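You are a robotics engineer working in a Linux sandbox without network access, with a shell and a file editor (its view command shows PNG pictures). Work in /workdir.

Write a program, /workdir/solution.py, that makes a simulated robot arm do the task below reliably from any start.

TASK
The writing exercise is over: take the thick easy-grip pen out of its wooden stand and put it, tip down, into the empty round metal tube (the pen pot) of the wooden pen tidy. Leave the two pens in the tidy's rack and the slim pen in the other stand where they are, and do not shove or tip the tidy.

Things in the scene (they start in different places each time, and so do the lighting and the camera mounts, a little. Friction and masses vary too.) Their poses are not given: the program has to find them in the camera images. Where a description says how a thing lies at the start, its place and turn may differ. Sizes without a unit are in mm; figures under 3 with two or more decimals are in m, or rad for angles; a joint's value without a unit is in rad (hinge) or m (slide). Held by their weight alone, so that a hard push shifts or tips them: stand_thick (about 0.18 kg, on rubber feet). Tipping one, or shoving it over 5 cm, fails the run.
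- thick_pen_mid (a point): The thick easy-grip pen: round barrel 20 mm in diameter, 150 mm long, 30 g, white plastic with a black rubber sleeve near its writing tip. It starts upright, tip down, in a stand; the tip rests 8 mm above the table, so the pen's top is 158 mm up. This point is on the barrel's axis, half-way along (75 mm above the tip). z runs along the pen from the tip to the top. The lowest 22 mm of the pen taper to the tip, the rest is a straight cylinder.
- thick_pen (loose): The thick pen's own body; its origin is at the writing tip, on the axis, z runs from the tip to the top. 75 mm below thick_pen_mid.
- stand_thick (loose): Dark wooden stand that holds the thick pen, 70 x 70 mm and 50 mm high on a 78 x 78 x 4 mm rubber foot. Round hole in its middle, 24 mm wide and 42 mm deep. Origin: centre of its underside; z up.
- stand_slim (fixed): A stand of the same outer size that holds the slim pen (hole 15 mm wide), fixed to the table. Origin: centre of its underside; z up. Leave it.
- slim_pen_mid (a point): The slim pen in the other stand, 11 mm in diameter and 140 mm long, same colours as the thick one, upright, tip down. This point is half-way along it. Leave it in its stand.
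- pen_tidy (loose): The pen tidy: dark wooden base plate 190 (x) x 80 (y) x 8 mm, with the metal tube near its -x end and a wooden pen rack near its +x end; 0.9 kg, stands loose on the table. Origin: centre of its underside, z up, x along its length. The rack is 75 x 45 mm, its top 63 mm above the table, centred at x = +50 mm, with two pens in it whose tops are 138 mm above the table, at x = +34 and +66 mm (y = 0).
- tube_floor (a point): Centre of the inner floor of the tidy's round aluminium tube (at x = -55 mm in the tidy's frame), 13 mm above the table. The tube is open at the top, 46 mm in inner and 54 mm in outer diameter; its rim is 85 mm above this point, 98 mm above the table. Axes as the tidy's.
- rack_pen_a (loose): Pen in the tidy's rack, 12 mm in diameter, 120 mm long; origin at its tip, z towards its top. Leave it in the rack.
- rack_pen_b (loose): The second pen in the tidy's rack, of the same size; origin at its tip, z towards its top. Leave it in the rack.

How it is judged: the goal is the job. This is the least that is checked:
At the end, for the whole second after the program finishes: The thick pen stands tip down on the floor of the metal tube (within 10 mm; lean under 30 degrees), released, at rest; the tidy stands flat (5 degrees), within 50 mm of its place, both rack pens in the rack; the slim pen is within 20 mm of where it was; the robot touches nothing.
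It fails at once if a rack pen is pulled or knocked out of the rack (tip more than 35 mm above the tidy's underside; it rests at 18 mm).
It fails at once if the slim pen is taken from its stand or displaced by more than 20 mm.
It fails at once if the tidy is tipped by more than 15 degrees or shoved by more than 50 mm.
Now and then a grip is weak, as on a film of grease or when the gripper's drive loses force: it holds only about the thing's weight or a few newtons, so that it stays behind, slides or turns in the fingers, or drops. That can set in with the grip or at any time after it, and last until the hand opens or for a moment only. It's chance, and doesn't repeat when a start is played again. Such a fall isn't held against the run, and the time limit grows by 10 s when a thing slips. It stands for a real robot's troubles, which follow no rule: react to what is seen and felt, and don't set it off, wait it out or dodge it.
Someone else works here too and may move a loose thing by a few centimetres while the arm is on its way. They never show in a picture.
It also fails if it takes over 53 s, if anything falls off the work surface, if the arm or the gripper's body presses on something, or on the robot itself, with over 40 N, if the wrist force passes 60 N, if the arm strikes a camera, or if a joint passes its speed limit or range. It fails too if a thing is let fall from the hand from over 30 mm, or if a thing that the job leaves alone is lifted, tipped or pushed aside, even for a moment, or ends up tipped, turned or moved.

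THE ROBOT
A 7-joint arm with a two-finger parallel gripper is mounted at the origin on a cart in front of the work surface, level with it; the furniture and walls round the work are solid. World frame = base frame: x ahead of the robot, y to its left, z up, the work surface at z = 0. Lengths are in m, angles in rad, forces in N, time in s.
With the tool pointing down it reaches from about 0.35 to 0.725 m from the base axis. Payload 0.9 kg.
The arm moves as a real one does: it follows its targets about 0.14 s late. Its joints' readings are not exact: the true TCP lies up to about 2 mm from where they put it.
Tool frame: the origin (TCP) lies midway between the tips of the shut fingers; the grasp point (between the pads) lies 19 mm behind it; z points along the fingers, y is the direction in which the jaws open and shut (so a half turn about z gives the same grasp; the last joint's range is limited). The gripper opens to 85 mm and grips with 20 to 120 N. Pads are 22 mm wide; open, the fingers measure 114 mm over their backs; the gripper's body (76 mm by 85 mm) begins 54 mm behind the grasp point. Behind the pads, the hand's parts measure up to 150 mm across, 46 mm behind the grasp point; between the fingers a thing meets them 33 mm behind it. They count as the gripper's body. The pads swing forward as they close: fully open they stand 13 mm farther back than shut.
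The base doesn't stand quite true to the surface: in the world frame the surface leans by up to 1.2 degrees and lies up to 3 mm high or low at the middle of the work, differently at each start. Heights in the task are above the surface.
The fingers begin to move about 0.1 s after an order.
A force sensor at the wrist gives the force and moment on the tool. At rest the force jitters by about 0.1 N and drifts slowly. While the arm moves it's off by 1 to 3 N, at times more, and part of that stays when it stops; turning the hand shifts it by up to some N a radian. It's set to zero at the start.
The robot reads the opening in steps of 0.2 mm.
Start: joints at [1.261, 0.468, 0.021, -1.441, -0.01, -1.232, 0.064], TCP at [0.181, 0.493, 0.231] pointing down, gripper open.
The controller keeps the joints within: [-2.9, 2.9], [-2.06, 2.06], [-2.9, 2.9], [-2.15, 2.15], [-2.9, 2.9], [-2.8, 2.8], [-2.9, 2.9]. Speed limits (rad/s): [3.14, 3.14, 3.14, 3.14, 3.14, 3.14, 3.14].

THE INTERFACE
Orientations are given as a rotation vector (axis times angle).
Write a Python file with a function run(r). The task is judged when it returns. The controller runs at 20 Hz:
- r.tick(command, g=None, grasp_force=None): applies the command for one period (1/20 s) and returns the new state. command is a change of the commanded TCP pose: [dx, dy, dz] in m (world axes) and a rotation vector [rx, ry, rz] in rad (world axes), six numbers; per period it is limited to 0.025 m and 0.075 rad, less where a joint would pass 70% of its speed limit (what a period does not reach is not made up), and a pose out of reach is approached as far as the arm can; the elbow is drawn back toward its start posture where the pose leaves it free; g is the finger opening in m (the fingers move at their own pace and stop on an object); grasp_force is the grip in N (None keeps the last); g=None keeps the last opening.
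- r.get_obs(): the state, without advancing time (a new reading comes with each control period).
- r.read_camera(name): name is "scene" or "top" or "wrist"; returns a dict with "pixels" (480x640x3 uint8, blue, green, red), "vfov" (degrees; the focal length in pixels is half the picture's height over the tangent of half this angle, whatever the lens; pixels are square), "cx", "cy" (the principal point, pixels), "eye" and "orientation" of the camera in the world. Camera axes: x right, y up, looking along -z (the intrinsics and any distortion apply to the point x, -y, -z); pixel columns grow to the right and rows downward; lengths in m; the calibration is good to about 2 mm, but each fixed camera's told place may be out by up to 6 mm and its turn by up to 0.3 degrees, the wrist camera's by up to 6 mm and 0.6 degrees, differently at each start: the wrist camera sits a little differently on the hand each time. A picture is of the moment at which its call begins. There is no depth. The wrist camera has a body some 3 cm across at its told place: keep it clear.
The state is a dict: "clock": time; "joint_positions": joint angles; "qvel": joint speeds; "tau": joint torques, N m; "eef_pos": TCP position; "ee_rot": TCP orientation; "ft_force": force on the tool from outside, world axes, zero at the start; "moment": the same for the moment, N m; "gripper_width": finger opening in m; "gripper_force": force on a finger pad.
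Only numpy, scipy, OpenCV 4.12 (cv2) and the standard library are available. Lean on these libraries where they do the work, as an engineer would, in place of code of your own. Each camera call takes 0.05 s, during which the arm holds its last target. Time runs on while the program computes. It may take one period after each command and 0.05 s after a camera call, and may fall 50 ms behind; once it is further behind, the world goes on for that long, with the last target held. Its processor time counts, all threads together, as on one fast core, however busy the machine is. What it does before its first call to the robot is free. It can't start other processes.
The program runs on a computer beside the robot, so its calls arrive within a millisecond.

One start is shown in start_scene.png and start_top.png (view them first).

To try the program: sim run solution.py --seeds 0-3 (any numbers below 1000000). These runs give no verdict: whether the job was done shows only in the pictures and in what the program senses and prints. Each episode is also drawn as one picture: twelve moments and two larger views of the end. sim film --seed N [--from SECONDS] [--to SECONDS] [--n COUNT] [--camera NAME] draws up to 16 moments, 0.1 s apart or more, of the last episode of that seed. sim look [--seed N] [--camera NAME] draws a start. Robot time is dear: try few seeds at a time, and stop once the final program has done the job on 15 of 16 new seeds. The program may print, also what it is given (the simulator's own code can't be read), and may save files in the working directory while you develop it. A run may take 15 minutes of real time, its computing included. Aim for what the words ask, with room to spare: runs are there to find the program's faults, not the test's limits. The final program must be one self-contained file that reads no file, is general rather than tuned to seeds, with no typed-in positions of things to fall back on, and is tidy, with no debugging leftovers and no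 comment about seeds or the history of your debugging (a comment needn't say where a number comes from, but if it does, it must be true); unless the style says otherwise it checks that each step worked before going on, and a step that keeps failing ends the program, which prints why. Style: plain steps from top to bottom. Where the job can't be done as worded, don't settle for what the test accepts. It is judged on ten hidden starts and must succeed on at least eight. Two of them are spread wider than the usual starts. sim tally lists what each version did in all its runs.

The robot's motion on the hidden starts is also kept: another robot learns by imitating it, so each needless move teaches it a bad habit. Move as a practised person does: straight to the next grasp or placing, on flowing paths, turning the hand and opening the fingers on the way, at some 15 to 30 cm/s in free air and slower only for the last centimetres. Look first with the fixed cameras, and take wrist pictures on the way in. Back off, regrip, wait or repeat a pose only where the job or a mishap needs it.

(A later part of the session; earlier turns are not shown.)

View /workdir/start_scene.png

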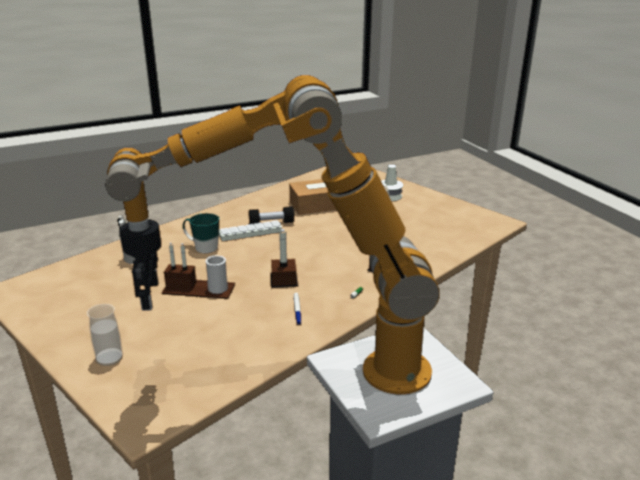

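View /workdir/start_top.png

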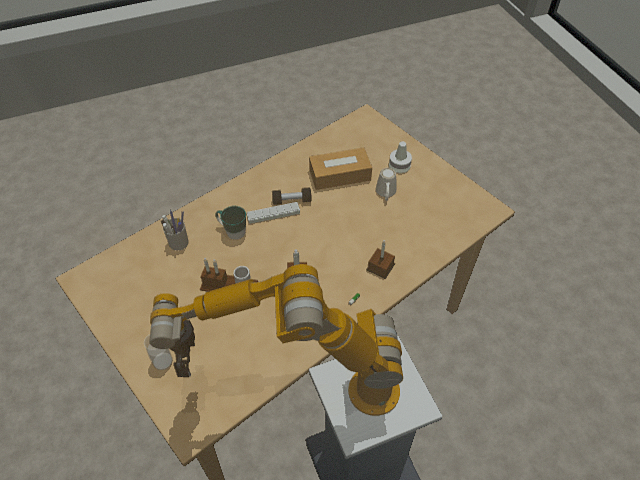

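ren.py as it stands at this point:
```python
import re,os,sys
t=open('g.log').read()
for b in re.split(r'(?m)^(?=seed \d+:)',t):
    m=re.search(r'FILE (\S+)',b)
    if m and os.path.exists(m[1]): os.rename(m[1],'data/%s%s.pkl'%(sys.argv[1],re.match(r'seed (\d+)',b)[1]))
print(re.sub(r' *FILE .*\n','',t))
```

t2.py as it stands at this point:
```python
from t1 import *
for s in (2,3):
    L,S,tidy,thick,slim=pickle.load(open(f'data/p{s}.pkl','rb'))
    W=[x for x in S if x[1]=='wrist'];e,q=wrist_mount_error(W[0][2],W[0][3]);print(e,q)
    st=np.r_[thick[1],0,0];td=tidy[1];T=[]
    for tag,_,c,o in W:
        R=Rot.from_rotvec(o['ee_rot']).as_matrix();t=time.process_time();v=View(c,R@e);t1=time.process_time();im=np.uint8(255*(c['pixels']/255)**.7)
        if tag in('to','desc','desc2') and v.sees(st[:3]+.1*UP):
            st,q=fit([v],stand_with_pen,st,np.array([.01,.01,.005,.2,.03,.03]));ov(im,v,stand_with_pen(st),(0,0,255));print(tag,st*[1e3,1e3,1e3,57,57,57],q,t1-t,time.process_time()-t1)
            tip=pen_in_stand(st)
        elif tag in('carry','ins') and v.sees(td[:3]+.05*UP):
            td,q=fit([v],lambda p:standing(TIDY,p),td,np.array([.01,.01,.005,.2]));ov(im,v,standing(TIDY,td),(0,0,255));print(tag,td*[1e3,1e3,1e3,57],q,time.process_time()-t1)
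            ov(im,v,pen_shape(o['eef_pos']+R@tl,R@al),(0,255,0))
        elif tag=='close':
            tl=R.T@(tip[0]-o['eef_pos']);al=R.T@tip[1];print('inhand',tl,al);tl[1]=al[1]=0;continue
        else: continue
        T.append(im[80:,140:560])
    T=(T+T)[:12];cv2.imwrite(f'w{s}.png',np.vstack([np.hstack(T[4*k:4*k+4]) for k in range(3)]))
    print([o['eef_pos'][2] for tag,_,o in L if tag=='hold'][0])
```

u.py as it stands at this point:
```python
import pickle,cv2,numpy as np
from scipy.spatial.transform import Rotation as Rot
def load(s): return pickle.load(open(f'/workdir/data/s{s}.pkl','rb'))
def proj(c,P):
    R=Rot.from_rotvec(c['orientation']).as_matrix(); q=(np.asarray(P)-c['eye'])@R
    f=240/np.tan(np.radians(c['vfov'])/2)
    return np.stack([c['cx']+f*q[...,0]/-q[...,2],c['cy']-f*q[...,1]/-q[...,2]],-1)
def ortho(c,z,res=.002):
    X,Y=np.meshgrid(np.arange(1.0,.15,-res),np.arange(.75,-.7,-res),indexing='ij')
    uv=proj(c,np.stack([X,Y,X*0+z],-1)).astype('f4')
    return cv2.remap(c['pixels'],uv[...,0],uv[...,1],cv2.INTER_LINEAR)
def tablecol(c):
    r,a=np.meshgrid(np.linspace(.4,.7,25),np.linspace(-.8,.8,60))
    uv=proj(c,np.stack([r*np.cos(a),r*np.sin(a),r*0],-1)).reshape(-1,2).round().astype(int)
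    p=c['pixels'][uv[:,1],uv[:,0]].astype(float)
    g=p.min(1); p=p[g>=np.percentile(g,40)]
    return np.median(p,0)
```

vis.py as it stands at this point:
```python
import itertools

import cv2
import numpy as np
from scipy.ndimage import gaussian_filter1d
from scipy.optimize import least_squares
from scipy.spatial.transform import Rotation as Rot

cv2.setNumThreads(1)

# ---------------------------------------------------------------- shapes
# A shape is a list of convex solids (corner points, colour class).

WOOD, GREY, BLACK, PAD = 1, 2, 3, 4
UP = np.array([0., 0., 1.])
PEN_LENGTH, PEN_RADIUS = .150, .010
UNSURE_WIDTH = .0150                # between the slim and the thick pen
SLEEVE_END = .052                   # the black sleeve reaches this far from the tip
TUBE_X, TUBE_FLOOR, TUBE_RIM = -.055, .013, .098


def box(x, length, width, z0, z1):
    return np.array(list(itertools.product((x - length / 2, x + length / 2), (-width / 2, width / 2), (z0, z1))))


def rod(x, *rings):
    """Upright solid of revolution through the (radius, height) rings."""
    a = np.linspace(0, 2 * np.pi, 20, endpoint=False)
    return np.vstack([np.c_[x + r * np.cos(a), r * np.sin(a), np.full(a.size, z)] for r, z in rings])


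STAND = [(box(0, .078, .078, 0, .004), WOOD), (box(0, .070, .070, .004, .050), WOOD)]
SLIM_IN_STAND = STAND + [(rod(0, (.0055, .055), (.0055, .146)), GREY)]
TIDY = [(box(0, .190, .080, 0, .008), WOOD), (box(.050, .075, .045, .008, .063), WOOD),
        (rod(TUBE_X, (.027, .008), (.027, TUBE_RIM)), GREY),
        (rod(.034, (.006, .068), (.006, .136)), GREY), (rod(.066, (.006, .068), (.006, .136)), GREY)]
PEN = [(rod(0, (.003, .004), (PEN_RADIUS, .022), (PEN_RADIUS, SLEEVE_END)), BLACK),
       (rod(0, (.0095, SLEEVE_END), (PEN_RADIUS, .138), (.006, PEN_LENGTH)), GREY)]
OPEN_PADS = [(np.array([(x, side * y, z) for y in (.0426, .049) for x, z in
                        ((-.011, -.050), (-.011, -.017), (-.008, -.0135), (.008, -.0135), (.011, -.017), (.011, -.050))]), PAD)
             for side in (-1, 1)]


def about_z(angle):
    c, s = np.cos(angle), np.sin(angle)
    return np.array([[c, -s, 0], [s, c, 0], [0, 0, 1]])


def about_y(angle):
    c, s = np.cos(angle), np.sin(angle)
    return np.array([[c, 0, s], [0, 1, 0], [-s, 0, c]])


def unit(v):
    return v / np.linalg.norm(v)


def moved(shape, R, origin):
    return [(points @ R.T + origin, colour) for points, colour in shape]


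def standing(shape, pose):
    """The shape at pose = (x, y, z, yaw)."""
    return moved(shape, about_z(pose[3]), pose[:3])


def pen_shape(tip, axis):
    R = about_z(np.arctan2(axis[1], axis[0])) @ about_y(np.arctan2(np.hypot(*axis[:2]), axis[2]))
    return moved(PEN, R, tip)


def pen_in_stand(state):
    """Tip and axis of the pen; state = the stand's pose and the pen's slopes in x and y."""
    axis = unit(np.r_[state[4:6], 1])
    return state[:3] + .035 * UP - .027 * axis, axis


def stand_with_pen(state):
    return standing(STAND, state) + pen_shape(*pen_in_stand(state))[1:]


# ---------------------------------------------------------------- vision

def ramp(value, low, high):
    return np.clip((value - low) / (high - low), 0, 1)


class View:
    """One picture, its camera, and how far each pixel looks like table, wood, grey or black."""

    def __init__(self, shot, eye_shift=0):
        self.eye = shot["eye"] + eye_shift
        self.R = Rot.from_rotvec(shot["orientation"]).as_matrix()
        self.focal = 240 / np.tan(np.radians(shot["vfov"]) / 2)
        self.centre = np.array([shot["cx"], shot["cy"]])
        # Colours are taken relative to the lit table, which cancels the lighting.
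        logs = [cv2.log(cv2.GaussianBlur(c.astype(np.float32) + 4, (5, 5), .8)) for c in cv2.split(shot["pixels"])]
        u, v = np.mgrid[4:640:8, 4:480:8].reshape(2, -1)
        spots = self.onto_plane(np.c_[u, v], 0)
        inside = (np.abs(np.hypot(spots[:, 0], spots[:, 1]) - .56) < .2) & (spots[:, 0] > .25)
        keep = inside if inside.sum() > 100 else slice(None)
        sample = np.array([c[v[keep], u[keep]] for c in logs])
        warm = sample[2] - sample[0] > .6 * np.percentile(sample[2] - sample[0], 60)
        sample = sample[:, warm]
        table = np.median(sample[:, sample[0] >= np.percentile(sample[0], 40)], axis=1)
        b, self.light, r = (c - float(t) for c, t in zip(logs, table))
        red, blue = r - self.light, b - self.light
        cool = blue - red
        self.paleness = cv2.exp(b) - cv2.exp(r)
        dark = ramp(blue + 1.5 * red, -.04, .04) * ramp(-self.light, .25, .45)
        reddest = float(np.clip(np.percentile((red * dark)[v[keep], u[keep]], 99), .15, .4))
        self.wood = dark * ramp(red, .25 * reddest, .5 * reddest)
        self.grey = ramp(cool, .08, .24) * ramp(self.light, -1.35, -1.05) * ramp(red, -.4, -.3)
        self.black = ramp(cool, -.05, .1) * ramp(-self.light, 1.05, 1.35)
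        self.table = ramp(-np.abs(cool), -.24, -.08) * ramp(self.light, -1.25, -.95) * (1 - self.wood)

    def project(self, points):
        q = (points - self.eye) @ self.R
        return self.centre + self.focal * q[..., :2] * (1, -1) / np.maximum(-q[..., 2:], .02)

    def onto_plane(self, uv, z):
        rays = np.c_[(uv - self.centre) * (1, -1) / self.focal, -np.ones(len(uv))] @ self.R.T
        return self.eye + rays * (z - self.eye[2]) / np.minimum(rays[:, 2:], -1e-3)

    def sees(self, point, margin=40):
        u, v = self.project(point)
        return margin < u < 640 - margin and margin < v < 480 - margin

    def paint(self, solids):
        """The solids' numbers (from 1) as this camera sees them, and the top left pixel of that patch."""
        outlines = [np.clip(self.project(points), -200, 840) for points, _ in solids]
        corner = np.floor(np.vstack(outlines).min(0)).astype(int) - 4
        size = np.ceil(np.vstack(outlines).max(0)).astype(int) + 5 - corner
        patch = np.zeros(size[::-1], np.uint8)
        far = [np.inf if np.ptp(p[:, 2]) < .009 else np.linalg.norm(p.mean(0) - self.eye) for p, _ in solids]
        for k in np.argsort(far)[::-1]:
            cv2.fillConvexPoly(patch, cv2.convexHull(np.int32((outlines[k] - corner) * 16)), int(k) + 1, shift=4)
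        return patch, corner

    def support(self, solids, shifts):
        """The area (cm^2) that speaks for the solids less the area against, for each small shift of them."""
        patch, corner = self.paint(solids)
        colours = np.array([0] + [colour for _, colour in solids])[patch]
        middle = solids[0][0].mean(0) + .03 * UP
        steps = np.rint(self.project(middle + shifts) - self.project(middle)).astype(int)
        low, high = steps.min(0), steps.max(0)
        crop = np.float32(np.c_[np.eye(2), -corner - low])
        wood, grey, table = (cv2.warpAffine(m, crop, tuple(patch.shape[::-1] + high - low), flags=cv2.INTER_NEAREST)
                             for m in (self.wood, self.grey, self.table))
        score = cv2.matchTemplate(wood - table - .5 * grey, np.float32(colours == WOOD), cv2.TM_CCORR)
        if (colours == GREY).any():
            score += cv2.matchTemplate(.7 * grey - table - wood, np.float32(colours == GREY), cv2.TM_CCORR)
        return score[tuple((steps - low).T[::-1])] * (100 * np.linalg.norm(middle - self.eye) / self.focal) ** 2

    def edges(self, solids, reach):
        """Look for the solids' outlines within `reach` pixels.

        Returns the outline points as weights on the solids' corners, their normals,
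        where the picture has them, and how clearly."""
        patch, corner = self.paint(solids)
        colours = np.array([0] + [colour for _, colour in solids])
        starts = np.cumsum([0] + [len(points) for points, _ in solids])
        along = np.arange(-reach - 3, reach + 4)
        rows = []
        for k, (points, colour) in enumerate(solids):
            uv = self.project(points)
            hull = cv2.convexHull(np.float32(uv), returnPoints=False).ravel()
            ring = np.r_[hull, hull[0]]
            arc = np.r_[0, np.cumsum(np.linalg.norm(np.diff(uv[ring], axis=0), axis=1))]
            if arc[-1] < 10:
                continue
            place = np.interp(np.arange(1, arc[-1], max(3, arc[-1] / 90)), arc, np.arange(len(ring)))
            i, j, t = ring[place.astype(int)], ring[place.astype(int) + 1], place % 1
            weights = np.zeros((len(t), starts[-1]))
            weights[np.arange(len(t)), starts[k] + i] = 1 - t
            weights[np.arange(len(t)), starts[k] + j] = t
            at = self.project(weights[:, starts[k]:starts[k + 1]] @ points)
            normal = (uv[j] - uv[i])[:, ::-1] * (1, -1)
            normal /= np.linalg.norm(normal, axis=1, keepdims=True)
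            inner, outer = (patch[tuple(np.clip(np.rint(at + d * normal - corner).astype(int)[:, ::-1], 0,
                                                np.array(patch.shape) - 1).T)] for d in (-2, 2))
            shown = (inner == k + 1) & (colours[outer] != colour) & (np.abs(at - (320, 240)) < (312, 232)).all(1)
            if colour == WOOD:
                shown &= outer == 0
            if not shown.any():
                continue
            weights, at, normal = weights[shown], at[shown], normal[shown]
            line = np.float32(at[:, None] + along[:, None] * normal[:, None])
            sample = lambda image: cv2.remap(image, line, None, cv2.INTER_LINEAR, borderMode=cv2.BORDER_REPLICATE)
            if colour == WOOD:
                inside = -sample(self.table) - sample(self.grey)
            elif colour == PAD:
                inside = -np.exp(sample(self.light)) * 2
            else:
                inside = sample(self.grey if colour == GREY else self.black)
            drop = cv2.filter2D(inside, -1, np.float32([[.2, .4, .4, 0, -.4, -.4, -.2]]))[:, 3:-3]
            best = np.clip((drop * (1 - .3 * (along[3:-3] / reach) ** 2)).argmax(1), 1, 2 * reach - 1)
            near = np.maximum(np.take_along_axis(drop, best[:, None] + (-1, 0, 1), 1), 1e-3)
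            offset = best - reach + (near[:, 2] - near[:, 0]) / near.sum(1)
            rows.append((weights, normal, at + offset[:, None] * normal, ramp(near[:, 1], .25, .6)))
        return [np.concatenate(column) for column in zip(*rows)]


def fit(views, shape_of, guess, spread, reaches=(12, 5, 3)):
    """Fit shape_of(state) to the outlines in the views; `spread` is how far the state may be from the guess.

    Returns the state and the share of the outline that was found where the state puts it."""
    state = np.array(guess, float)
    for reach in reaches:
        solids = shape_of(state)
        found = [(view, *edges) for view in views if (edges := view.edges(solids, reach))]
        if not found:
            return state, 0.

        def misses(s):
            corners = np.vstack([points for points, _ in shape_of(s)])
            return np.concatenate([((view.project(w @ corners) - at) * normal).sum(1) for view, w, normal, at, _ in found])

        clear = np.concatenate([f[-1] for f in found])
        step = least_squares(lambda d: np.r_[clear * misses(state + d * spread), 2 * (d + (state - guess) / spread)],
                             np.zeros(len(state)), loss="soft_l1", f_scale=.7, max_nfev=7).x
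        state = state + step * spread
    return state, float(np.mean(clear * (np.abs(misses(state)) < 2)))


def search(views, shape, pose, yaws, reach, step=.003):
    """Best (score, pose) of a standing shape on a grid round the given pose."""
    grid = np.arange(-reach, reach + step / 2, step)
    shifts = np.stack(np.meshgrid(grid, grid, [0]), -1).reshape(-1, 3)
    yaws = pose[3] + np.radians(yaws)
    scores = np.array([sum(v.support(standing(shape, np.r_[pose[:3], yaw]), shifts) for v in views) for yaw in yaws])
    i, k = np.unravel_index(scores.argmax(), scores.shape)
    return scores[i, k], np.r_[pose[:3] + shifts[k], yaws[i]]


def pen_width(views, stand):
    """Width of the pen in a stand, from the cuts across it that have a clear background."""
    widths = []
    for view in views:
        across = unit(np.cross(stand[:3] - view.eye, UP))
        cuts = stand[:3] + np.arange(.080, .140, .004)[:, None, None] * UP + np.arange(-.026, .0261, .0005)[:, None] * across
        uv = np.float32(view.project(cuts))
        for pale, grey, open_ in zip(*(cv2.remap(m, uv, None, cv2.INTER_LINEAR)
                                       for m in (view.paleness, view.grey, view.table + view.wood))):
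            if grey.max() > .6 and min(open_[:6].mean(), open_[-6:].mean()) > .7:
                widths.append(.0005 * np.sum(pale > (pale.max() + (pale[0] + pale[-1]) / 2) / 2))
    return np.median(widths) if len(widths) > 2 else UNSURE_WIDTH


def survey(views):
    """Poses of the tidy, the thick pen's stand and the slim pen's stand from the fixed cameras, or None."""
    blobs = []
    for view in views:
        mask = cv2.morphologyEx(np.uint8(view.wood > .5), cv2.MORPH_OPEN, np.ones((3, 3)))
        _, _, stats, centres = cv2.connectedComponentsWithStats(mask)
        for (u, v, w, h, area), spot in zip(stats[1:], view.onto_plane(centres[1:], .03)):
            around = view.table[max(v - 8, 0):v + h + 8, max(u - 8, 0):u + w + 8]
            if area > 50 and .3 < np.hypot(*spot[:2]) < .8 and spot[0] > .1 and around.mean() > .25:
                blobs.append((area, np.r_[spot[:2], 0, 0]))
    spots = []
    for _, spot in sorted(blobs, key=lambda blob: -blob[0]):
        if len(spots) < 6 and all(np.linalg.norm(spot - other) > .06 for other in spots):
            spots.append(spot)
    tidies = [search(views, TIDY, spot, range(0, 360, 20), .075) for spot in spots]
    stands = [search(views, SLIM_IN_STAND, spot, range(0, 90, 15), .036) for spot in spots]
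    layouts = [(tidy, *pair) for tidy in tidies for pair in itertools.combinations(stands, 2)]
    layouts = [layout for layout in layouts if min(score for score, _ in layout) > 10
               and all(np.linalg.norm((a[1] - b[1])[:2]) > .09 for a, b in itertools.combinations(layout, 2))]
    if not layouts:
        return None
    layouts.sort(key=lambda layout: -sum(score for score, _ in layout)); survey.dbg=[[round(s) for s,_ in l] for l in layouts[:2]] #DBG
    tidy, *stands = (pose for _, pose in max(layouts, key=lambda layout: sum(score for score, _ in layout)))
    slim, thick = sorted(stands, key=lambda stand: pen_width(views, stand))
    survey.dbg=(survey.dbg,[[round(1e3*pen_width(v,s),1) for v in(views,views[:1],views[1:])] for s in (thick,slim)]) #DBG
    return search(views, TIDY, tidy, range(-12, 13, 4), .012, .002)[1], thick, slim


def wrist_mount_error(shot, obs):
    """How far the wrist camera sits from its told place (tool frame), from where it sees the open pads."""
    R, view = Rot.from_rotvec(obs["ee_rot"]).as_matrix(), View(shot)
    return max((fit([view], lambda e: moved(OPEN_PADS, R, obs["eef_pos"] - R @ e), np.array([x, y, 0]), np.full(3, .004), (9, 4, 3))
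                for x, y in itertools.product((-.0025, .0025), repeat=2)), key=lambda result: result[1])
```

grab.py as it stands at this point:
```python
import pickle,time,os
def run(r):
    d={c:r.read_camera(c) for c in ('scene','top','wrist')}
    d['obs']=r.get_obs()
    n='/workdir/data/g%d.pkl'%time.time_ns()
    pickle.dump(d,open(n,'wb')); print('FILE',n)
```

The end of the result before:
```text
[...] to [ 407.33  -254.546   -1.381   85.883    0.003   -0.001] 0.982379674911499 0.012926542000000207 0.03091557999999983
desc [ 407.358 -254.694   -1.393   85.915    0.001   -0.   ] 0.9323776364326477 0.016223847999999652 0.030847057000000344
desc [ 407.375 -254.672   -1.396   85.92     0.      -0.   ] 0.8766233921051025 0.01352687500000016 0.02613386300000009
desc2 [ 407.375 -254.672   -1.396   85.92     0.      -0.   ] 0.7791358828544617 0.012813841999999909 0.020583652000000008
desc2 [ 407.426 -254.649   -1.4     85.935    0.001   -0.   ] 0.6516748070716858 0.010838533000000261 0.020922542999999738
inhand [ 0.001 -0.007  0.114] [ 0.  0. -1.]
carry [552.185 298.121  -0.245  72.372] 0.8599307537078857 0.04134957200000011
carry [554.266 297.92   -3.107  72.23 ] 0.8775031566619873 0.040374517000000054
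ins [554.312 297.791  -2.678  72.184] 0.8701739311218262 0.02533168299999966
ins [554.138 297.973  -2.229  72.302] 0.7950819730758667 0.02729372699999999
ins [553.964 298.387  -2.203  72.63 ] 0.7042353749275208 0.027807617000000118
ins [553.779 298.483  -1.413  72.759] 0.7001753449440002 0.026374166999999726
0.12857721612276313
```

```bash
cd /workdir; python3 - <<'E'
s=open('vis.py').read()
s=s.replace("""    R = about_z(np.arctan2(axis[1], axis[0])) @ about_y(np.arctan2(np.hypot(*axis[:2]), axis[2]))
    return moved(PEN, R, tip)""","""    towards = about_z(bearing(axis))
    return moved(PEN, towards @ about_y(np.arccos(axis[2])) @ towards.T, tip)""")
s=s.replace("np.arccos(axis[2])","np.arctan2(np.hypot(*axis[:2]), axis[2])")
s=s.replace('''def unit(v):
    return v / np.linalg.norm(v)
''','''def unit(v):
    return v / np.maximum(np.linalg.norm(v, axis=-1, keepdims=True), 1e-9)


def bearing(v):
    return np.arctan2(v[1], v[0])


def direction(azimuth, elevation):
    return np.stack(np.broadcast_arrays(np.cos(elevation) * np.cos(azimuth), np.cos(elevation) * np.sin(azimuth),
                                        np.sin(elevation)), -1)
''')
s=s.replace('loss="soft_l1", f_scale=.7, max_nfev=7','loss="cauchy", f_scale=reach / 3, max_nfev=5')
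s=s.replace("""    widths = []
    for view in views:
        across""","""    for view in views:
        widths = []
        across""").replace("""    return np.median(widths) if len(widths) > 2 else UNSURE_WIDTH""","""        if len(widths) > 2:
            return np.median(widths)
    return UNSURE_WIDTH""").replace("from the cuts across it that have a clear background","from the first view that has it against a clear background").replace("UNSURE_WIDTH = .0150","UNSURE_WIDTH = .0135")
s='\n'.join(l for l in s.split('\n') if '#DBG' not in l)
s='''"""Move the thick pen from its stand into the metal tube of the pen tidy, tip down.

The fixed cameras find the tidy and the two stands. The wrist camera follows the pen, and then the
tube, on the way in. The pen is taken by its top end, lowered until it touches the tube's floor and
let go. If it slips out of the hand, it is looked for and picked up again from where it is.
"""
'''+s
s=s.replace('''def stand_with_pen(state):
    return standing(STAND, state) + pen_shape(*pen_in_stand(state))[1:]
''','''def stand_with_pen(state):
    return standing(STAND, state) + pen_shape(*pen_in_stand(state))[1:]


def fallen_pen(state):
    """Tip and axis of the pen; state = its middle, and the azimuth and elevation of its axis."""
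    axis = direction(state[3], state[4])
    return state[:3] - PEN_LENGTH / 2 * axis, axis


def tube_floor(tidy):
    return tidy[:3] + about_z(tidy[3]) @ (TUBE_X, 0, TUBE_FLOOR)
''')
s=s.replace('''    def sees(self''','''    def at(self, image, points):
        """The image's values at points in space; 0 outside the picture."""
        u, v = np.moveaxis(np.rint(self.project(points)).astype(int), -1, 0)
        return image[np.clip(v, 0, 479), np.clip(u, 0, 639)] * ((0 <= u) & (u < 640) & (0 <= v) & (v < 480))

    def sees(self''')
s+='''

def pen_support(views, tips, axes, start=.015):
    """How well the pictures show the pen at each (tip, axis), from `start` to its top: up to 1 per view."""
    along = np.linspace(start, .142, 12)
    points = tips[:, None] + along[:, None] * axes[:, None]
    total = 0
    for view in views:
        side = .021 * unit(np.cross(points - view.eye, axes[:, None]))
        flanks = sum(view.at(m, points + d) for m in (view.table, view.wood) for d in (side, -side)) / 2
        table, wood, grey, light = (view.at(m, points) for m in (view.table, view.wood, view.grey, view.light))
        shade = np.median(light[:, along > SLEEVE_END], axis=1, keepdims=True)
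        sleeve = ramp(shade - light, .1, .5) * (1 - table)
        total = total + (np.where(along < SLEEVE_END, sleeve, grey) * flanks - table - .3 * wood).mean(1)
    return total


def leaning_pen(views, floor, rim_height, play, leans):
    """Best (support, tip, axis) of the pen standing in a holder and leaning on its rim."""
    azimuth, lean = (a.ravel() for a in np.meshgrid(np.radians(np.arange(0, 360, 15)), np.radians(leans)))
    axes = direction(azimuth, np.pi / 2 - lean)
    tips = floor + direction(azimuth, 0) * np.minimum(play - rim_height * np.tan(lean), 0)[:, None]
    support = pen_support(views, tips, axes, rim_height + .025)
    return support.max(), tips[support.argmax()], axes[support.argmax()]


def lying_pen(views, first_views, table_z):
    """Best (support, state) of the pen lying on the table or propped on something, where no such thing was at first."""
    grid = np.mgrid[.1:.9:.006, -.65:.65:.006, 0:1].reshape(3, -1).T
    grid = grid[np.max([v.at(v.table + v.wood, grid) for v in first_views], axis=0) > .5]
    states = []
    for slope in np.radians([0, 8, 20, 35, 50]):
        middles = grid + (table_z + PEN_RADIUS + .07 * np.sin(slope)) * UP
        middles = middles[sum(v.at(v.grey, middles) - v.at(v.table, middles) for v in views) > .7]
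        for azimuth, elevation in itertools.product(np.radians(np.arange(0, 360, 8)), {slope, -slope}):
            states.append(np.c_[middles, np.tile((azimuth, elevation), (len(middles), 1))])
    states = np.vstack(states)
    if not len(states):
        return 0, None
    axes = direction(states[:, 3], states[:, 4])
    rough = sum(v.at(v.grey - v.table, states[:, :3] + .06 * axes) + v.at(v.black - v.table, states[:, :3] - .045 * axes)
                + v.at(v.table, states[:, :3] + .095 * axes) for v in views)
    best = np.argsort(-rough)[:4000]
    states, axes = states[best], axes[best]
    tips = states[:, :3] - PEN_LENGTH / 2 * axes
    support = (pen_support(views, tips, axes) - 3 * np.maximum(pen_support(first_views, tips, axes), 0)
               - .3 * np.abs(states[:, 4]))
    return support.max(), states[support.argmax()]


def clutter(views, table_z):
    """Points of whatever stands on the table: the columns that no view sees the table through."""
    columns = np.mgrid[.1:1:.008, -.75:.75:.008, 0:1].reshape(3, -1).T + table_z * UP
    points = []
    for height in np.arange(.005, .17, .015):
        columns = columns[np.max([v.at(v.table, columns + height * UP) for v in views], axis=0) < .5]
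        points.append(columns + height * UP)
    return np.vstack(points)


def filled(solids):
    """Points about a centimetre apart throughout upright solids, and down to the table under them."""
    points = []
    for corners, _ in solids:
        low, high = corners.min(0), corners.max(0)
        grid = np.mgrid[low[0]:high[0]:.005, low[1]:high[1]:.005].reshape(2, -1).T
        grid = grid[Delaunay(corners[:, :2]).find_simplex(grid) >= 0]
        points += [np.c_[grid, np.full(len(grid), z)] for z in np.arange(high[2], 0, -.015)]
    return np.vstack(points)


# ---------------------------------------------------------------- arm
# A hand pose is (x, y, z, heading, pitch): the jaws' axis stays level, the wrist camera is on the
# heading's side, and the fingers point `pitch` ahead of straight down.

GRASP_POINT = np.array([0, 0, -.019])
POSE_SCALE = np.array([1, 1, 1, .22, .22])      # metres of path that a radian counts for
CRUISE, CREEP, SPEED_UP, SLOW_DOWN = .27, .02, .7, .35
JOINT_LIMITS = np.array([2.9, 2.06, 2.9, 2.15, 2.9, 2.8, 2.9])
# Each joint's turn, its sense and the link after it, fitted to the arm's own readings.
LINKS = [(about_z, 1, (0, .0707, .2548)), (about_y, 1, (0, 0, .4409)), (about_z, 1, (0, -.0562, 0)),
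         (about_y, -1, (0, 0, .3431)), (about_z, 1, (0, -.0437, 0)), (about_y, -1, (0, 0, .3023)), (about_z, 1, (0, 0, 0))]
# Centres and half sizes of boxes round the half-open fingers, knuckles, body, camera and wrist.
HAND = np.array([[(0, 0, -.022), (.011, .031, .021)], [(0, 0, -.075), (.019, .062, .032)],
                 [(0, 0, -.160), (.040, .043, .087)], [(.066, -.023, -.144), (.020, .020, .020)],
                 [(0, 0, -.300), (.060, .070, .060)]])


def hand_rotation(pose):
    return about_z(pose[3]) @ about_y(-pose[4]) @ np.diag([1., -1, -1])


def hand_pose(point, tool_point, heading, pitch):
    """The pose that puts a point of the tool frame on a point of the world."""
    pose = np.r_[point, heading, pitch]
    pose[:3] -= hand_rotation(pose) @ tool_point
    return pose


def clearance(pose, points):
    """Distance from the hand to the nearest of the points, or to the table if that is nearer."""
    R = hand_rotation(pose)
    local = (points[np.linalg.norm(points - pose[:3], axis=1) < .42] - pose[:3]) @ R
    gaps = [(np.abs(local - centre) - half).max(1).min(initial=1) for centre, half in HAND]
    return min(gaps + [pose[2] + R[2] @ centre - np.abs(R[2]) @ half for centre, half in HAND[1:]])


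def kinematics(q):
    """Tool position, tool rotation and Jacobian."""
    R, p, axes, origins = np.eye(3), np.zeros(3), [], []
    for angle, (turn, sense, link) in zip(q, LINKS):
        axes.append(sense * R[:, 2 if turn is about_z else 1])
        origins.append(p)
        R = R @ turn(sense * angle)
        p = p + R @ link
    return p, R @ about_z(np.pi), np.r_[np.cross(axes, p - np.array(origins)).T, np.transpose(axes)]


def twist(p, R, pose):
    return np.r_[pose[:3] - p, cv2.Rodrigues(hand_rotation(pose) @ R.T)[0].ravel()]


def joints_after(q, waypoints):
    """The joints at the end of a route, or None if it comes near a joint limit or a singular posture."""
    for pose in resample(waypoints, .02):
        before = q
        for pull in (.1, 0):
            p, R, J = kinematics(q)
            inverse = J.T @ np.linalg.inv(J @ J.T + 1e-5 * np.eye(6))
            elbow = np.r_[0, 0, -pull * q[2], 0, 0, 0, 0]
            q = q + elbow + inverse @ (twist(p, R, pose) - J @ elbow)
        if (np.abs(q) > JOINT_LIMITS - .08).any() or q[3] > -.45 or np.abs(q - before).max() > .3:
            return None
    return q


def lengths(poses):
    return np.r_[0, np.cumsum(np.linalg.norm(np.diff(poses * POSE_SCALE, axis=0), axis=1))]


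def resample(waypoints, step):
    waypoints = np.array(waypoints)
    arc = lengths(waypoints)
    places = np.linspace(0, arc[-1], int(arc[-1] / step) + 3)
    return np.transpose([np.interp(places, arc, column) for column in waypoints.T])


def across(a, b):
    """Waypoints from a to b: straight, but bowed out where that would pass close to the base."""
    middle = (a + b)[:2] / 2
    bulge = max(0, min(.46, np.hypot(*a[:2]), np.hypot(*b[:2])) - np.hypot(*middle)) * np.r_[unit(middle), 0, 0, 0]
    return [a + t * (b - a) + 4 * t * (1 - t) * bulge for t in np.linspace(0, 1, 9)]


class Arm:
    def __init__(self, robot):
        self.robot, self.obs = robot, robot.get_obs()
        self.R = Rot.from_rotvec(self.obs["ee_rot"]).as_matrix()
        self.pose = np.r_[self.obs["eef_pos"], bearing(self.R[:, 0]), 0]        # as commanded
        self.opening, self.squeeze = None, None

    def step(self, target):
        """One period towards the target, cut short here so that the controller never has to."""
        change = twist(self.pose[:3], self.R, target)
        joints = np.linalg.pinv(kinematics(self.obs["joint_positions"])[2]) @ change
        share = 1 / max(1, np.linalg.norm(change[:3]) / .02, np.linalg.norm(change[3:]) / .07, np.abs(joints).max() / .08)
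        pose = self.pose + share * (target - self.pose)
        self.obs = self.robot.tick(twist(self.pose[:3], self.R, pose), self.opening, self.squeeze)
        self.pose, self.R = pose, hand_rotation(pose)

    def hold(self, seconds, until=lambda: False):
        for _ in range(round(seconds * 20)):
            self.step(self.pose)
            if until():
                break

    def move(self, waypoints, watch=None, creep=0., rounding=.03):
        """Follow a route with rounded corners, creeping over its last `creep` metres.

        watch(remaining) returns None, the pose where the route should now end, or a word that stops the
        move. Returns that word, or "touched" if the hand met something, or "arrived"."""
        path = resample([self.pose] + list(waypoints), .002)
        pad = int(2000 * rounding) + 1
        path = gaussian_filter1d(np.pad(path, ((pad, pad), (0, 0)), "reflect", reflect_type="odd"),
                                 rounding / .002, axis=0)[pad:-pad]
        arc = lengths(path)
        bend = np.linalg.norm(np.gradient(unit(np.gradient(path * POSE_SCALE, axis=0)), axis=0), axis=1) / .002
        limits = np.minimum(CRUISE, np.sqrt(.9 / (bend + 1e-3)))
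        done, speed, shift, wanted = 0, 0, np.zeros(5), np.zeros(5)
        forces, clock = [], self.robot.get_obs()["clock"] - .05
        while done < arc[-1] or np.linalg.norm((path[-1] + wanted - self.pose) * POSE_SCALE) > .001:
            remaining = arc[-1] - done
            news = watch(remaining) if watch else None
            if isinstance(news, str):
                return news
            if news is not None:
                wanted = news - path[-1]
            now = self.robot.get_obs()["clock"]
            dt, clock = np.clip(now - clock, .05, .1), now
            error = np.linalg.norm((wanted - shift) * POSE_SCALE)
            shift += (wanted - shift) * min(7 * dt, .15 * dt / max(error, 1e-6))
            limit = min(np.sqrt(limits ** 2 + 2 * SLOW_DOWN * np.abs(arc - done))[arc >= done - .002].min(),
                        np.sqrt(CREEP ** 2 + 2 * SLOW_DOWN * max(remaining - creep - speed * dt, 0)))
            if remaining < .13 and np.hypot(*(wanted - shift)[:2]) > .005:
                limit = 0                       # line up with the new place before going further in
            speed = np.clip(limit, speed - 2 * dt, speed + SPEED_UP * dt)
            done = min(done + speed * dt, arc[-1])
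            self.step(np.array([np.interp(done, arc, column) for column in path.T]) + shift)
            forces.append(self.obs["ft_force"])
            push = forces[-1] - np.median(forces[-16:], axis=0)
            if push[2] > (2.5 if remaining < creep else 6) or np.hypot(*push[:2]) > 12:
                self.step(np.r_[self.obs["eef_pos"] + .0005 * UP, self.pose[3:]])
                return "touched"
        return "arrived"


# ---------------------------------------------------------------- the job
# A grip is (offset, length, angle): the pen lies in the tool's x-z plane, `offset` beside the grasp
# point, with its tip `length` ahead of it and pointing `angle` from the fingers towards the camera.

GRIP_LENGTH = .126
HOVER_Z = .225                      # height of the finger tips over the table with an empty hand
CARRY_Z = .180                      # height of the pen's tip in flight, clear of the other pens
LEAN = np.radians(5)                # the pen is set down leaning, so that it has little way to topple
LOOK_EVERY = .2


class GiveUp(Exception):
    pass


def gripped_pen(grip):
    """Tip and axis of the pen in the tool frame."""
    offset, length, angle = grip
    R = about_y(angle)
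    return GRASP_POINT + R @ (offset, 0, length), -R[:, 2]


def slope_along(axis, heading):
    """How far the pen's tip points ahead of straight down, seen along the jaws' axis."""
    return np.arctan2(-axis @ direction(heading, 0), axis[2])


class Job:
    def __init__(self, robot):
        self.robot, self.arm = robot, Arm(robot)
        self.mount_error, self.last_look = np.zeros(3), -1
        self.fallen = None                      # the pen's state once it is out of its stand
        self.clutter = np.zeros((0, 3))

    # --- looking

    def fixed_views(self):
        return [View(self.robot.read_camera(name)) for name in ("top", "scene")]

    def wrist_view(self):
        obs, shot = self.robot.get_obs(), self.robot.read_camera("wrist")
        self.last_look = obs["clock"]
        self.seen_from = Rot.from_rotvec(obs["ee_rot"]).as_matrix(), obs["eef_pos"]
        return View(shot, self.seen_from[0] @ self.mount_error)

    def look_due(self):
        return self.arm.obs["clock"] - self.last_look > LOOK_EVERY - .01

    def find_things(self):
        for _ in range(3):
            self.first_views = self.fixed_views()
            if layout := survey(self.first_views):
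                break
        else:
            raise GiveUp("the tidy and the two stands are not in the fixed cameras' pictures")
        self.tidy, stand, self.slim_stand = layout
        self.stand = np.r_[stand, 0, 0]
        error, quality = wrist_mount_error(self.robot.read_camera("wrist"), self.robot.get_obs())
        if quality > .25:
            self.mount_error = error

    def follow(self, view, shape_of, state, spread, shape, yaws):
        """The state of a standing thing from a wrist picture, searching round if it has been moved."""
        best, quality = fit([view], shape_of, state, spread)
        if quality < .55:
            pose = search([view], shape, state[:4], yaws, .06, .004)[1]
            pose = search([view], shape, pose, [0], .012)[1]
            best, quality = max((best, quality), fit([view], shape_of, np.r_[pose, state[4:]], spread), key=lambda f: f[1])
        return (best, True) if quality > .45 else (state, False)

    def follow_tidy(self, view):
        if not view.sees(tube_floor(self.tidy) + .05 * UP):
            return False
        self.tidy, seen = self.follow(view, lambda pose: standing(TIDY, pose), self.tidy,
                                      np.array([.01, .01, .005, .2]), TIDY[:3], (-20, 0, 20))
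        return seen

    def follow_pen(self, view):
        if self.fallen is None:
            if not view.sees(self.stand[:3] + .1 * UP):
                return False
            self.stand, seen = self.follow(view, stand_with_pen, self.stand,
                                           np.array([.01, .01, .005, .2, .04, .04]), STAND, (-30, -15, 0, 15, 30, 45))
            return seen
        propped = abs(self.fallen[4]) > .05
        state, quality = fit([view], lambda s: pen_shape(*fallen_pen(s)), self.fallen,
                             np.array([.01, .01, .004 if propped else .0003, .2, .05 if propped else .001]))
        if quality > .4:
            self.fallen = state
        return quality > .4

    def follow_grip(self, view):
        """See whether the pen has slid or turned in the fingers."""
        R, position = self.seen_from
        shape_of = lambda grip: moved(pen_shape(*gripped_pen(grip)), R, position)
        spread = np.array([.001, .012, .04])
        grip, quality = fit([view], shape_of, self.grip, spread, (12, 4))
        if quality < .2:
            grips = np.array([(self.grip[0], length, angle) for length in np.arange(.11, .17, .01)
                              for angle in np.arange(-1.8, 1.8, .06)])
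            tips, axes = np.moveaxis(np.array([gripped_pen(g) for g in grips]), 1, 0)
            guess = grips[pen_support([view], position + tips @ R.T, axes @ R.T).argmax()]
            grip, quality = fit([view], shape_of, guess, spread, (12, 4))
        if quality > .3 and np.linalg.norm(gripped_pen(grip)[0] - gripped_pen(self.grip)[0]) > .005:
            self.grip = grip
            self.arm.squeeze = 90

    def pen(self):
        return pen_in_stand(self.stand) if self.fallen is None else fallen_pen(self.fallen)

    def table_z(self):
        return (self.stand[2] + self.tidy[2]) / 2

    def find_pen(self):
        """Find the pen once it has left the hand and come to rest. True if it is in the tube."""
        last = None
        for turn in (0, 0, .35, 0, -.7, 0, 0, 0):
            if turn and last is None:           # the arm may be hiding it
                aside = bearing(self.arm.pose) + turn
                self.arm.move(across(self.arm.pose, np.r_[.52 * direction(aside, 0)[:2], .3, aside, 0]))
            views = self.fixed_views() + [self.wrist_view()]
            self.follow_tidy(views[-1])
            in_tube = leaning_pen(views, tube_floor(self.tidy), TUBE_RIM - TUBE_FLOOR, .013, (4, 9, 15, 21))[0]
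            in_stand, _, axis = leaning_pen(views, self.stand[:3] + .008 * UP, .042, .002, (0, 3, 6, 9))
            if in_tube > .8:
                return True
            if in_stand > 1.2:
                self.fallen, self.stand[4:] = None, axis[:2] / axis[2]
                return False
            lying, state = lying_pen(views, self.first_views, self.table_z())
            if max(in_tube, in_stand, lying) < .4:
                last = None
            elif in_tube > max(in_stand, lying):
                return True
            elif in_stand > lying:
                self.fallen, self.stand[4:] = None, axis[:2] / axis[2]
                return False
            else:
                self.fallen = state
                self.follow_pen(views[-1])
                if last is not None and np.linalg.norm(self.pen()[0] - last) < .008:
                    points = clutter(views + self.first_views, self.table_z())
                    tip, axis = self.pen()
                    self.clutter = points[np.linalg.norm(np.cross(points - tip, axis), axis=1) > .02]
                    return False
                last = self.pen()[0]
        raise GiveUp("the pen cannot be found at rest")

    # --- planning

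    def grasp_pose(self, heading, length, angle):
        tip, axis = self.pen()
        point = tip + length * axis
        if self.fallen is None:                 # the closing jaws stand the pen upright in its hole
            side = direction(heading + np.pi / 2, 0)
            point += side * (side @ (self.stand[:3] - point))
        pose = hand_pose(point, GRASP_POINT, heading, slope_along(axis, heading) - angle)
        pose[2] = max(pose[2], self.table_z() + .011 * abs(np.sin(pose[4])) + .002)
        return pose

    def set_down_pose(self, heading, grip):
        return hand_pose(tube_floor(self.tidy), gripped_pen(grip)[0], heading, LEAN - grip[2])

    def above(self, pose, z):
        """The pose raised to height z, along the pen if that stands in its hole."""
        way = self.pen()[1] if self.fallen is None else UP
        ahead = direction(pose[3], 0)
        return pose + np.r_[max(z - pose[2], .05) * (UP + ahead * (way @ ahead) / way[2]), 0, 0]

    def route_to_pen(self, grasp):
        start = self.arm.pose.copy()
        over = self.above(grasp, HOVER_Z)
        if np.linalg.norm((start - over)[:2]) < .02 and np.abs(start - over)[3:].max() < .2:
            return [start, grasp]
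        start[2] = max(start[2], HOVER_Z)
        return [self.arm.pose] + across(start, over) + [grasp]

    def route_to_tube(self, start, goal, lift):
        over = goal + (CARRY_Z - TUBE_FLOOR) * np.r_[UP, 0, 0]
        up = self.above(start, over[2]) if lift else np.r_[start[:2], max(start[2], over[2]), start[3:]]
        return [start] + across(up, over) + [goal]

    def obstacles(self):
        return filled(standing(TIDY, self.tidy) + standing(STAND, self.stand) + standing(SLIM_IN_STAND, self.slim_stand))

    def choose_set_down(self, q, start, grip, obstacles, lift):
        """The heading nearest the hand's own from which the pen can be put in the tube, or None."""
        outward = bearing(tube_floor(self.tidy))
        turns = np.radians(np.arange(-150, 151, 25))
        for heading in outward + turns[np.argsort(np.abs(turns) + .8 * np.abs(turns + bearing(start) - start[3]))]:
            goal = self.set_down_pose(heading, grip)
            if (clearance(goal, obstacles) > .006
                    and joints_after(q, self.route_to_tube(start, goal, lift)) is not None):
                return heading
        return None

    def choose_grasp(self):
        """(heading, length, angle) of a grasp that is clear, in reach, and lets the pen be put in the tube."""
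        tip, axis = self.pen()
        outward, fixed = bearing(tip + GRIP_LENGTH * axis), self.obstacles()
        if self.fallen is None:
            grasps = [(outward, GRIP_LENGTH, angle) for angle in (0, -.12, -.24, .12)]
        else:                                   # fingers slanted towards the tip, camera in front or behind
            grasps = []
            for sense, slant, length in itertools.product((1, -1), (.7, .95, 1.2, 1.5), (.122, .112, .134)):
                heading = outward + (bearing(-sense * axis) - outward + np.pi) % (2 * np.pi) - np.pi
                grasps.append((heading, length, sense * min(slant, abs(slope_along(axis, heading)))))
            everything = np.vstack([fixed, self.clutter])
            grasps.sort(key=lambda g: abs(g[2]) + .25 * abs(g[0] - outward) + .5 * (g[2] < 0)
                        - 200 * min(clearance(self.grasp_pose(*g), everything), .01))
        for heading, length, angle in grasps:
            grasp = self.grasp_pose(heading, length, angle)
            if clearance(grasp, fixed) < 0:
                continue
            q = joints_after(self.arm.obs["joint_positions"], self.route_to_pen(grasp))
            if q is not None and self.choose_set_down(q, grasp, (0, length, angle), fixed, True) is not None:
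                return heading, length, angle
        raise GiveUp("there is no clear grasp on the pen within reach")

    # --- steps

    def reach_for_pen(self):
        """Bring the open fingers round the pen's top end. True if they are there."""
        heading, length, angle = self.choose_grasp()
        flat = self.fallen is not None and abs(self.fallen[4]) < .05
        feel = np.r_[0, 0, -.008 * flat, 0, 0]  # a lying pen is taken from where the fingers feel the table
        seen = self.fallen is not None

        def watch(remaining):
            nonlocal seen
            if remaining < .35:
                self.arm.opening = .050 if self.fallen is None else .040
            if not (.02 < remaining < .26 and self.look_due()):
                return "unseen" if remaining < .06 and not seen else None
            view = self.wrist_view()
            if not self.follow_pen(view):
                return None
            if not seen and pen_width([view], self.stand) < UNSURE_WIDTH:
                return "slim pen"
            seen = True
            return self.grasp_pose(heading, length, angle) + feel

        outcome = self.arm.move(self.route_to_pen(self.grasp_pose(heading, length, angle) + feel), watch, creep=.014 * flat)
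        if outcome == "slim pen":
            self.stand, self.slim_stand = np.r_[self.slim_stand, 0, 0], self.stand[:4]
        if outcome == "touched" and self.arm.pose[2] < self.table_z() + .02:
            self.arm.step(self.arm.pose + (0, 0, .002, 0, 0))
            return True
        return outcome == "arrived"

    def close_on_pen(self):
        """Shut the fingers. True if they hold something as thick as the pen."""
        arm = self.arm
        arm.opening, arm.squeeze = 0., 40
        arm.hold(1, until=lambda: arm.obs["gripper_force"] > 10 or arm.obs["gripper_width"] < .015)
        arm.hold(.05)
        tip, axis = self.pen()
        angle = slope_along(axis, arm.pose[3]) - arm.pose[4]
        offset, _, length = (arm.R.T @ (tip - arm.obs["eef_pos"]) - GRASP_POINT) @ about_y(angle)
        self.grip = np.array([offset, length, angle])
        return self.holding()

    def holding(self):
        return .016 < self.arm.obs["gripper_width"] < .024

    def carry_to_tube(self):
        """Lift the pen, carry it over and lower it onto the tube's floor. True if it stands there."""
        arm, first_grip, start, lift = self.arm, self.grip, self.arm.pose, True
        press = np.r_[0, 0, -.006, 0, 0]
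        for _ in range(4):
            heading = self.choose_set_down(arm.obs["joint_positions"], arm.pose, self.grip, self.obstacles(), lift)
            if heading is None:
                raise GiveUp("the pen cannot be brought to the tube as it is held")
            angle, seen = self.grip[2], False

            def watch(remaining):
                nonlocal seen
                if not self.holding():
                    return "lost"
                if remaining < .085 or not self.look_due():
                    return None
                view = self.wrist_view()
                self.follow_grip(view)
                over_stand = self.fallen is None and lift and np.linalg.norm((arm.pose - start)[:2]) < .015
                if over_stand and self.grip[1] > first_grip[1] + .008:
                    return "sliding"
                if abs(self.grip[2] - angle) > .2:
                    return "turned"
                if arm.pose[2] > start[2] + .08 or not lift:
                    if remaining < .35:
                        seen = self.follow_tidy(view) or seen
                    return self.set_down_pose(heading, self.grip) + press
                return None

            route = self.route_to_tube(arm.pose, self.set_down_pose(heading, self.grip) + press, lift)
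            outcome = arm.move(route, watch, creep=.012, rounding=.035)
            height = arm.pose[2] - self.set_down_pose(heading, self.grip)[2]
            if not self.holding():
                return False
            if outcome == "sliding":            # put it back, to take a fresh grip
                arm.move([start + (self.grip[1] - first_grip[1]) * np.r_[UP, 0, 0]], creep=.005)
                return False
            if outcome == "arrived" or (outcome == "touched" and height < .02):
                return True
            lift = False
        raise GiveUp("the pen does not go into the tube")

    def let_go(self):
        """Open the fingers and draw them back clear of the pen."""
        arm = self.arm
        arm.opening = .060 if arm.pose[2] > .08 else .040
        arm.hold(.5, until=lambda: arm.obs["gripper_width"] > .032)
        if arm.pose[2] < HOVER_Z - .03:
            back = arm.pose - np.r_[.05 * arm.R[:, 2], 0, 0] if arm.pose[2] > .08 else arm.pose
            arm.move([back, np.r_[back[:2], max(back[2], HOVER_Z - .02), back[3:]]], rounding=.015)


def run(r):
    job = Job(r)
    try:
        job.find_things()
        for _ in range(5):
            if not job.reach_for_pen():
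                print("The fingers did not get round the pen.")
            elif not job.close_on_pen():
                print("The fingers did not close on the pen.")
            elif not job.carry_to_tube():
                print("The pen slipped.")
            job.let_go()
            if job.find_pen():
                print("The pen is in the tube.")
                return
        raise GiveUp("the pen is still not in the tube after five tries")
    except GiveUp as reason:
        print("Stopped:", reason)
'''
s=s.replace("from scipy.spatial.transform","from scipy.spatial import Delaunay\nfrom scipy.spatial.transform")
open('solution.py','w').write(s)
E
echo "from solution import *" > vis.py
cat > mk.py <<'E'
import sys
s=open('solution.py').read().replace('def run(r):','def run0(r):')
s+='\nFAULT=%r\n'%(sys.argv[1] if len(sys.argv)>1 else '')+open('harness.txt').read()
open('dev.py','w').write(s)
E
cat > harness.txt <<'E'
import pickle,time,traceback
np.set_printoptions(precision=3,suppress=True,linewidth=200)
class Rec:
    def __init__(s,r): s.r=r;s.L=[];s.S=[];s.job=None;s.t0=None;s.rng=None
    def get_obs(s): return s.r.get_obs()
    def read_camera(s,n):
        o=s.r.get_obs();c=s.r.read_camera(n);s.S.append((n,c,o));return c
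    def tick(s,c,g=None,f=None):
        if FAULT and s.L:
            o=s.L[-1][1]
            if s.t0 is None and getattr(s,'carry',None) and o['clock']>s.carry+s.delay: s.t0=o['clock'];LOG('INJECT',o['eef_pos'])
            if s.t0 is not None and o['clock']<s.t0+.24: g=.0225
        o=s.r.tick(c,g,f);s.L.append((np.array(c),o,g));return o
def run(r):
    global LOG,fit,leaning_pen,lying_pen
    R=Rec(r);out=[]
    def LOG(*a): out.append(('%.2f'%r.get_obs()['clock'],)+a)
    def wrap(cls,name,extra=lambda s:()):
        f=getattr(cls,name)
        def g(s,*a,**k):
            if name=='carry_to_tube' and not hasattr(R,'carry'):
                R.carry=r.get_obs()['clock'];R.delay=eval(FAULT or '0',dict(u=(s.stand[0]*1e6)%1))
            v=f(s,*a,**k);R.job=s if cls is Job else R.job;LOG(name,v,*extra(s));return v
        setattr(cls,name,g)
    wrap(Job,'find_things',lambda s:(s.tidy,s.stand,s.slim_stand,s.mount_error*1e3))
    wrap(Job,'follow_pen',lambda s:(s.stand.copy() if s.fallen is None else s.fallen,))
    wrap(Job,'follow_tidy',lambda s:(tube_floor(s.tidy),))
    wrap(Job,'follow_grip',lambda s:(s.grip,))
    wrap(Job,'close_on_pen',lambda s:(s.grip,s.arm.obs['gripper_width'],(s.arm.obs['eef_pos']-s.arm.pose[:3])*1e3))
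    for n in('choose_grasp','find_pen'): wrap(Job,n)
    wrap(Job,'carry_to_tube')
    wrap(Arm,'move',lambda s:(s.pose,))
    f0,l0,y0=fit,leaning_pen,lying_pen
    def fit(*a,**k):
        v=f0(*a,**k);out.append(('  fit',v[0],round(v[1],2)));return v
    def leaning_pen(*a):
        v=l0(*a);LOG('leaning',round(float(v[0]),2),(v[1]-a[1])*1e3,v[2]);return v
    def lying_pen(*a):
        v=y0(*a);LOG('lying',*v);return v
    try: run0(R)
    except Exception: traceback.print_exc(file=__import__('sys').stdout)
    finally:
        t=r.get_obs()['clock']
        try:
            for k in range(2):
                R.read_camera('wrist')
                for _ in range(8): r.tick(np.zeros(6))
        except BaseException: pass
        n='/workdir/data/g%d.pkl'%time.time_ns()
        pickle.dump((R.L,R.S,[' '.join(map(str,o)) for o in out],{k:v for k,v in vars(R.job).items() if isinstance(v,np.ndarray)}),open(n,'wb'));print('end %.2f'%t);print('FILE',n)
E
cat > go.sh <<'E'
# go.sh seeds tag [fault]
python3 mk.py "$3"; sim run dev.py --seeds $1 > g.log; python3 ren.py $2
E
cat > lg.py <<'E'
import pickle,sys
L,S,out,J=pickle.load(open(f'data/{sys.argv[1]}.pkl','rb'))
print('\n'.join(o for o in out if len(sys.argv)>2 or not o.startswith('  fit')))
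E
python3 t2.py | head -24; python3 - <<'E'
from u import *
from solution import *
o=load(0)['obs'];p,R,J=kinematics(o['joint_positions']);print(p-o['eef_pos'],np.abs(R-Rot.from_rotvec(o['ee_rot']).as_matrix()).max())
E
bash go.sh 0-1 a; python3 lg.py a0 v
```

```text
[ 0.005 -0.001  0.001] 0.4825612008571625
to [577.797 296.     -0.829  57.229  -0.823   0.205] 0.9107241630554199 0.016530085999999944 0.043816166000000045
to [575.883 296.688   1.287  57.302  -0.397   0.037] 0.9669421315193176 0.018135487000000117 0.03625504099999999
desc [575.455 297.057   0.928  57.403  -0.197   0.056] 0.9513818025588989 0.010584472999999983 0.03887903500000012
desc [575.343 297.735   2.224  57.305  -0.874  -0.601] 0.9121934771537781 0.014573363000000006 0.03837002899999997
desc2 [575.325 298.035   2.768  57.422  -0.988  -0.69 ] 0.9191403985023499 0.013088185999999835 0.03395126500000001
desc2 [575.418 298.474   3.739  57.438  -1.339  -0.865] 0.8972237706184387 0.013142221999999926 0.03615009999999996
inhand [-0.005 -0.004  0.108] [-0.028  0.003 -1.   ]
carry [527.092  98.849  -1.815 286.045] 0.48976123332977295 0.04260974000000006
carry [526.899  99.791  -0.421 285.893] 0.6861592531204224 0.04030223200000016
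carry [526.702 100.825   0.242 285.931] 0.8124509453773499 0.033878086000000085
carry [526.695 101.499   1.563 285.829] 0.8757457137107849 0.024808704000000237
ins [526.605 101.768   1.353 285.897] 0.8592532873153687 0.02370896499999997
ins [526.387 102.283   0.827 285.998] 0.8284782767295837 0.025372341000000187
ins [526.111 102.881   0.464 285.997] 0.8284419775009155 0.024493469999999906
ins [525.956 103.221   0.421 286.094] 0.8158442974090576 0.026497189000000088
0.12185059768600548
[-0.    -0.     0.004] 0.5434166193008423
to [ 408.18  -254.953   -8.495   85.466   -0.993   -0.469] 0.936170220375061 0.01146482800000026 0.026822188999999774
to [ 406.639 -254.084   -6.452   85.73    -0.383   -0.34 ] 0.9772727489471436 0.012451915000000202 0.02635757899999991
desc [ 407.019 -254.234   -5.212   85.871   -0.743   -0.23 ] 0.961240291595459 0.014883690000000005 0.026641430000000188
desc [ 407.302 -254.047   -5.147   85.96    -1.191   -0.227] 0.9246575236320496 0.011032818999999972 0.026782648999999825
desc2 [ 407.48  -253.925   -5.158   85.935   -1.313   -0.253] 0.9212111234664917 0.013541936999999837 0.02616284999999996
desc2 [ 407.673 -253.707   -5.039   86.115   -1.649   -0.249] 0.9281567335128784 0.010666683999999815 0.027901112999999977
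[-1.76969390e-05  9.63075345e-06  7.02770406e-05] 0.0004722203940356051
seed 0: ran (11.2 s, 0.25 s of it while the program computed)
  peaks (forces smoothed over 0.04 s; joint_speed as a share of its limit): {'wrist_N': 11.92, 'joint_speed': 0.25}
  printed:
    The pen is in the tube.
    end 9.00
seed 1: ran (13.17 s, 0.28 s of it while the program computed)
  peaks (forces smoothed over 0.04 s; joint_speed as a share of its limit): {'wrist_N': 10.46, 'joint_speed': 0.29}
  printed:
    The pen is in the tube.
    end 10.97
seed 0 drawn, picture: /workdir/pics/film_26_0.png
seed 1 drawn, picture: /workdir/pics/film_26_1.png
2 run

  fit [ 0.003 -0.002  0.002] 0.5
  fit [-0.001  0.001  0.001] 0.23
  fit [ 0.003 -0.002  0.003] 0.52
  fit [0.003 0.003 0.003] 0.26
0.40 find_things None [0.522 0.347 0.    6.074] [0.617 0.027 0.    1.047 0.    0.   ] [ 0.508 -0.238  0.     0.   ] [ 2.858 -2.099  2.87 ]
0.40 choose_grasp (np.float64(0.04386400987892752), 0.126, 0)
2.55 follow_pen False [0.617 0.027 0.    1.047 0.    0.   ]
  fit [ 0.614  0.033 -0.     0.867  0.008 -0.03 ] 0.93
2.75 follow_pen True [ 0.614  0.033 -0.     0.867  0.008 -0.03 ]
  fit [ 0.612  0.033 -0.001  0.859  0.002 -0.021] 0.94
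2.95 follow_pen True [ 0.612  0.033 -0.001  0.859  0.002 -0.021]
  fit [ 0.611  0.033  0.001  0.866  0.008 -0.005] 0.93
3.15 follow_pen True [ 0.611  0.033  0.001  0.866  0.008 -0.005]
  fit [ 0.61   0.033 -0.001  0.873  0.01  -0.009] 0.94
3.35 follow_pen True [ 0.61   0.033 -0.001  0.873  0.01  -0.009]
  fit [ 0.61   0.033  0.001  0.87  -0.004 -0.02 ] 0.92
3.55 follow_pen True [ 0.61   0.033  0.001  0.87  -0.004 -0.02 ]
3.95 move arrived [0.61  0.033 0.116 0.044 0.005]
4.35 close_on_pen True [-0.     0.125  0.   ] 0.019006000000000002 [ 0.286  0.552 -0.784]
  fit [ 0.003  0.118 -0.023] 0.5
4.40 follow_grip None [ 0.003  0.118 -0.023]
  fit [ 0.002  0.119 -0.014] 0.6
4.60 follow_grip None [ 0.003  0.118 -0.023]
  fit [ 0.002  0.119 -0.003] 0.61
4.80 follow_grip None [ 0.003  0.118 -0.023]
  fit [ 0.002  0.12  -0.006] 0.67
5.00 follow_grip None [ 0.003  0.118 -0.023]
  fit [ 0.002  0.12  -0.005] 0.68
5.20 follow_grip None [ 0.003  0.118 -0.023]
  fit [ 0.002  0.119 -0.007] 0.72
5.40 follow_grip None [ 0.003  0.118 -0.023]
  fit [ 0.002  0.119 -0.008] 0.67
5.60 follow_grip None [ 0.003  0.118 -0.023]
  fit [ 0.002  0.119 -0.008] 0.65
5.80 follow_grip None [ 0.003  0.118 -0.023]
  fit [0.512 0.357 0.004 6.088] 0.93
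5.80 follow_tidy True [0.459 0.368 0.017]
  fit [ 0.002  0.119 -0.008] 0.66
6.00 follow_grip None [ 0.003  0.118 -0.023]
  fit [0.514 0.357 0.005 6.088] 0.89
6.00 follow_tidy True [0.46  0.367 0.018]
  fit [ 0.002  0.119 -0.008] 0.62
6.20 follow_grip None [ 0.003  0.118 -0.023]
  fit [0.515 0.356 0.005 6.082] 0.91
6.20 follow_tidy True [0.461 0.367 0.018]
  fit [ 0.002  0.119 -0.01 ] 0.67
6.40 follow_grip None [ 0.003  0.118 -0.023]
  fit [0.516 0.357 0.005 6.083] 0.96
6.40 follow_tidy True [0.462 0.368 0.018]
  fit [ 0.002  0.119 -0.008] 0.67
6.60 follow_grip None [ 0.003  0.118 -0.023]
  fit [0.517 0.357 0.005 6.086] 0.94
6.60 follow_tidy True [0.463 0.368 0.018]
  fit [ 0.002  0.119 -0.01 ] 0.63
6.80 follow_grip None [ 0.003  0.118 -0.023]
  fit [0.517 0.357 0.006 6.083] 0.82
6.80 follow_tidy True [0.464 0.368 0.019]
7.75 move touched [0.456 0.362 0.123 0.654 0.11 ]
7.75 carry_to_tube True
8.85 move arrived [0.451 0.359 0.205 0.654 0.11 ]
  fit [0.517 0.357 0.007 6.083] 0.79
9.00 follow_tidy True [0.463 0.368 0.02 ]
9.00 leaning 2.43 [6.912 6.912 0.   ] [-0.183 -0.183  0.966]
9.00 leaning 0.1 [ 4.494 -1.204  0.   ] [-0.151  0.04   0.988]
9.00 find_pen True
```

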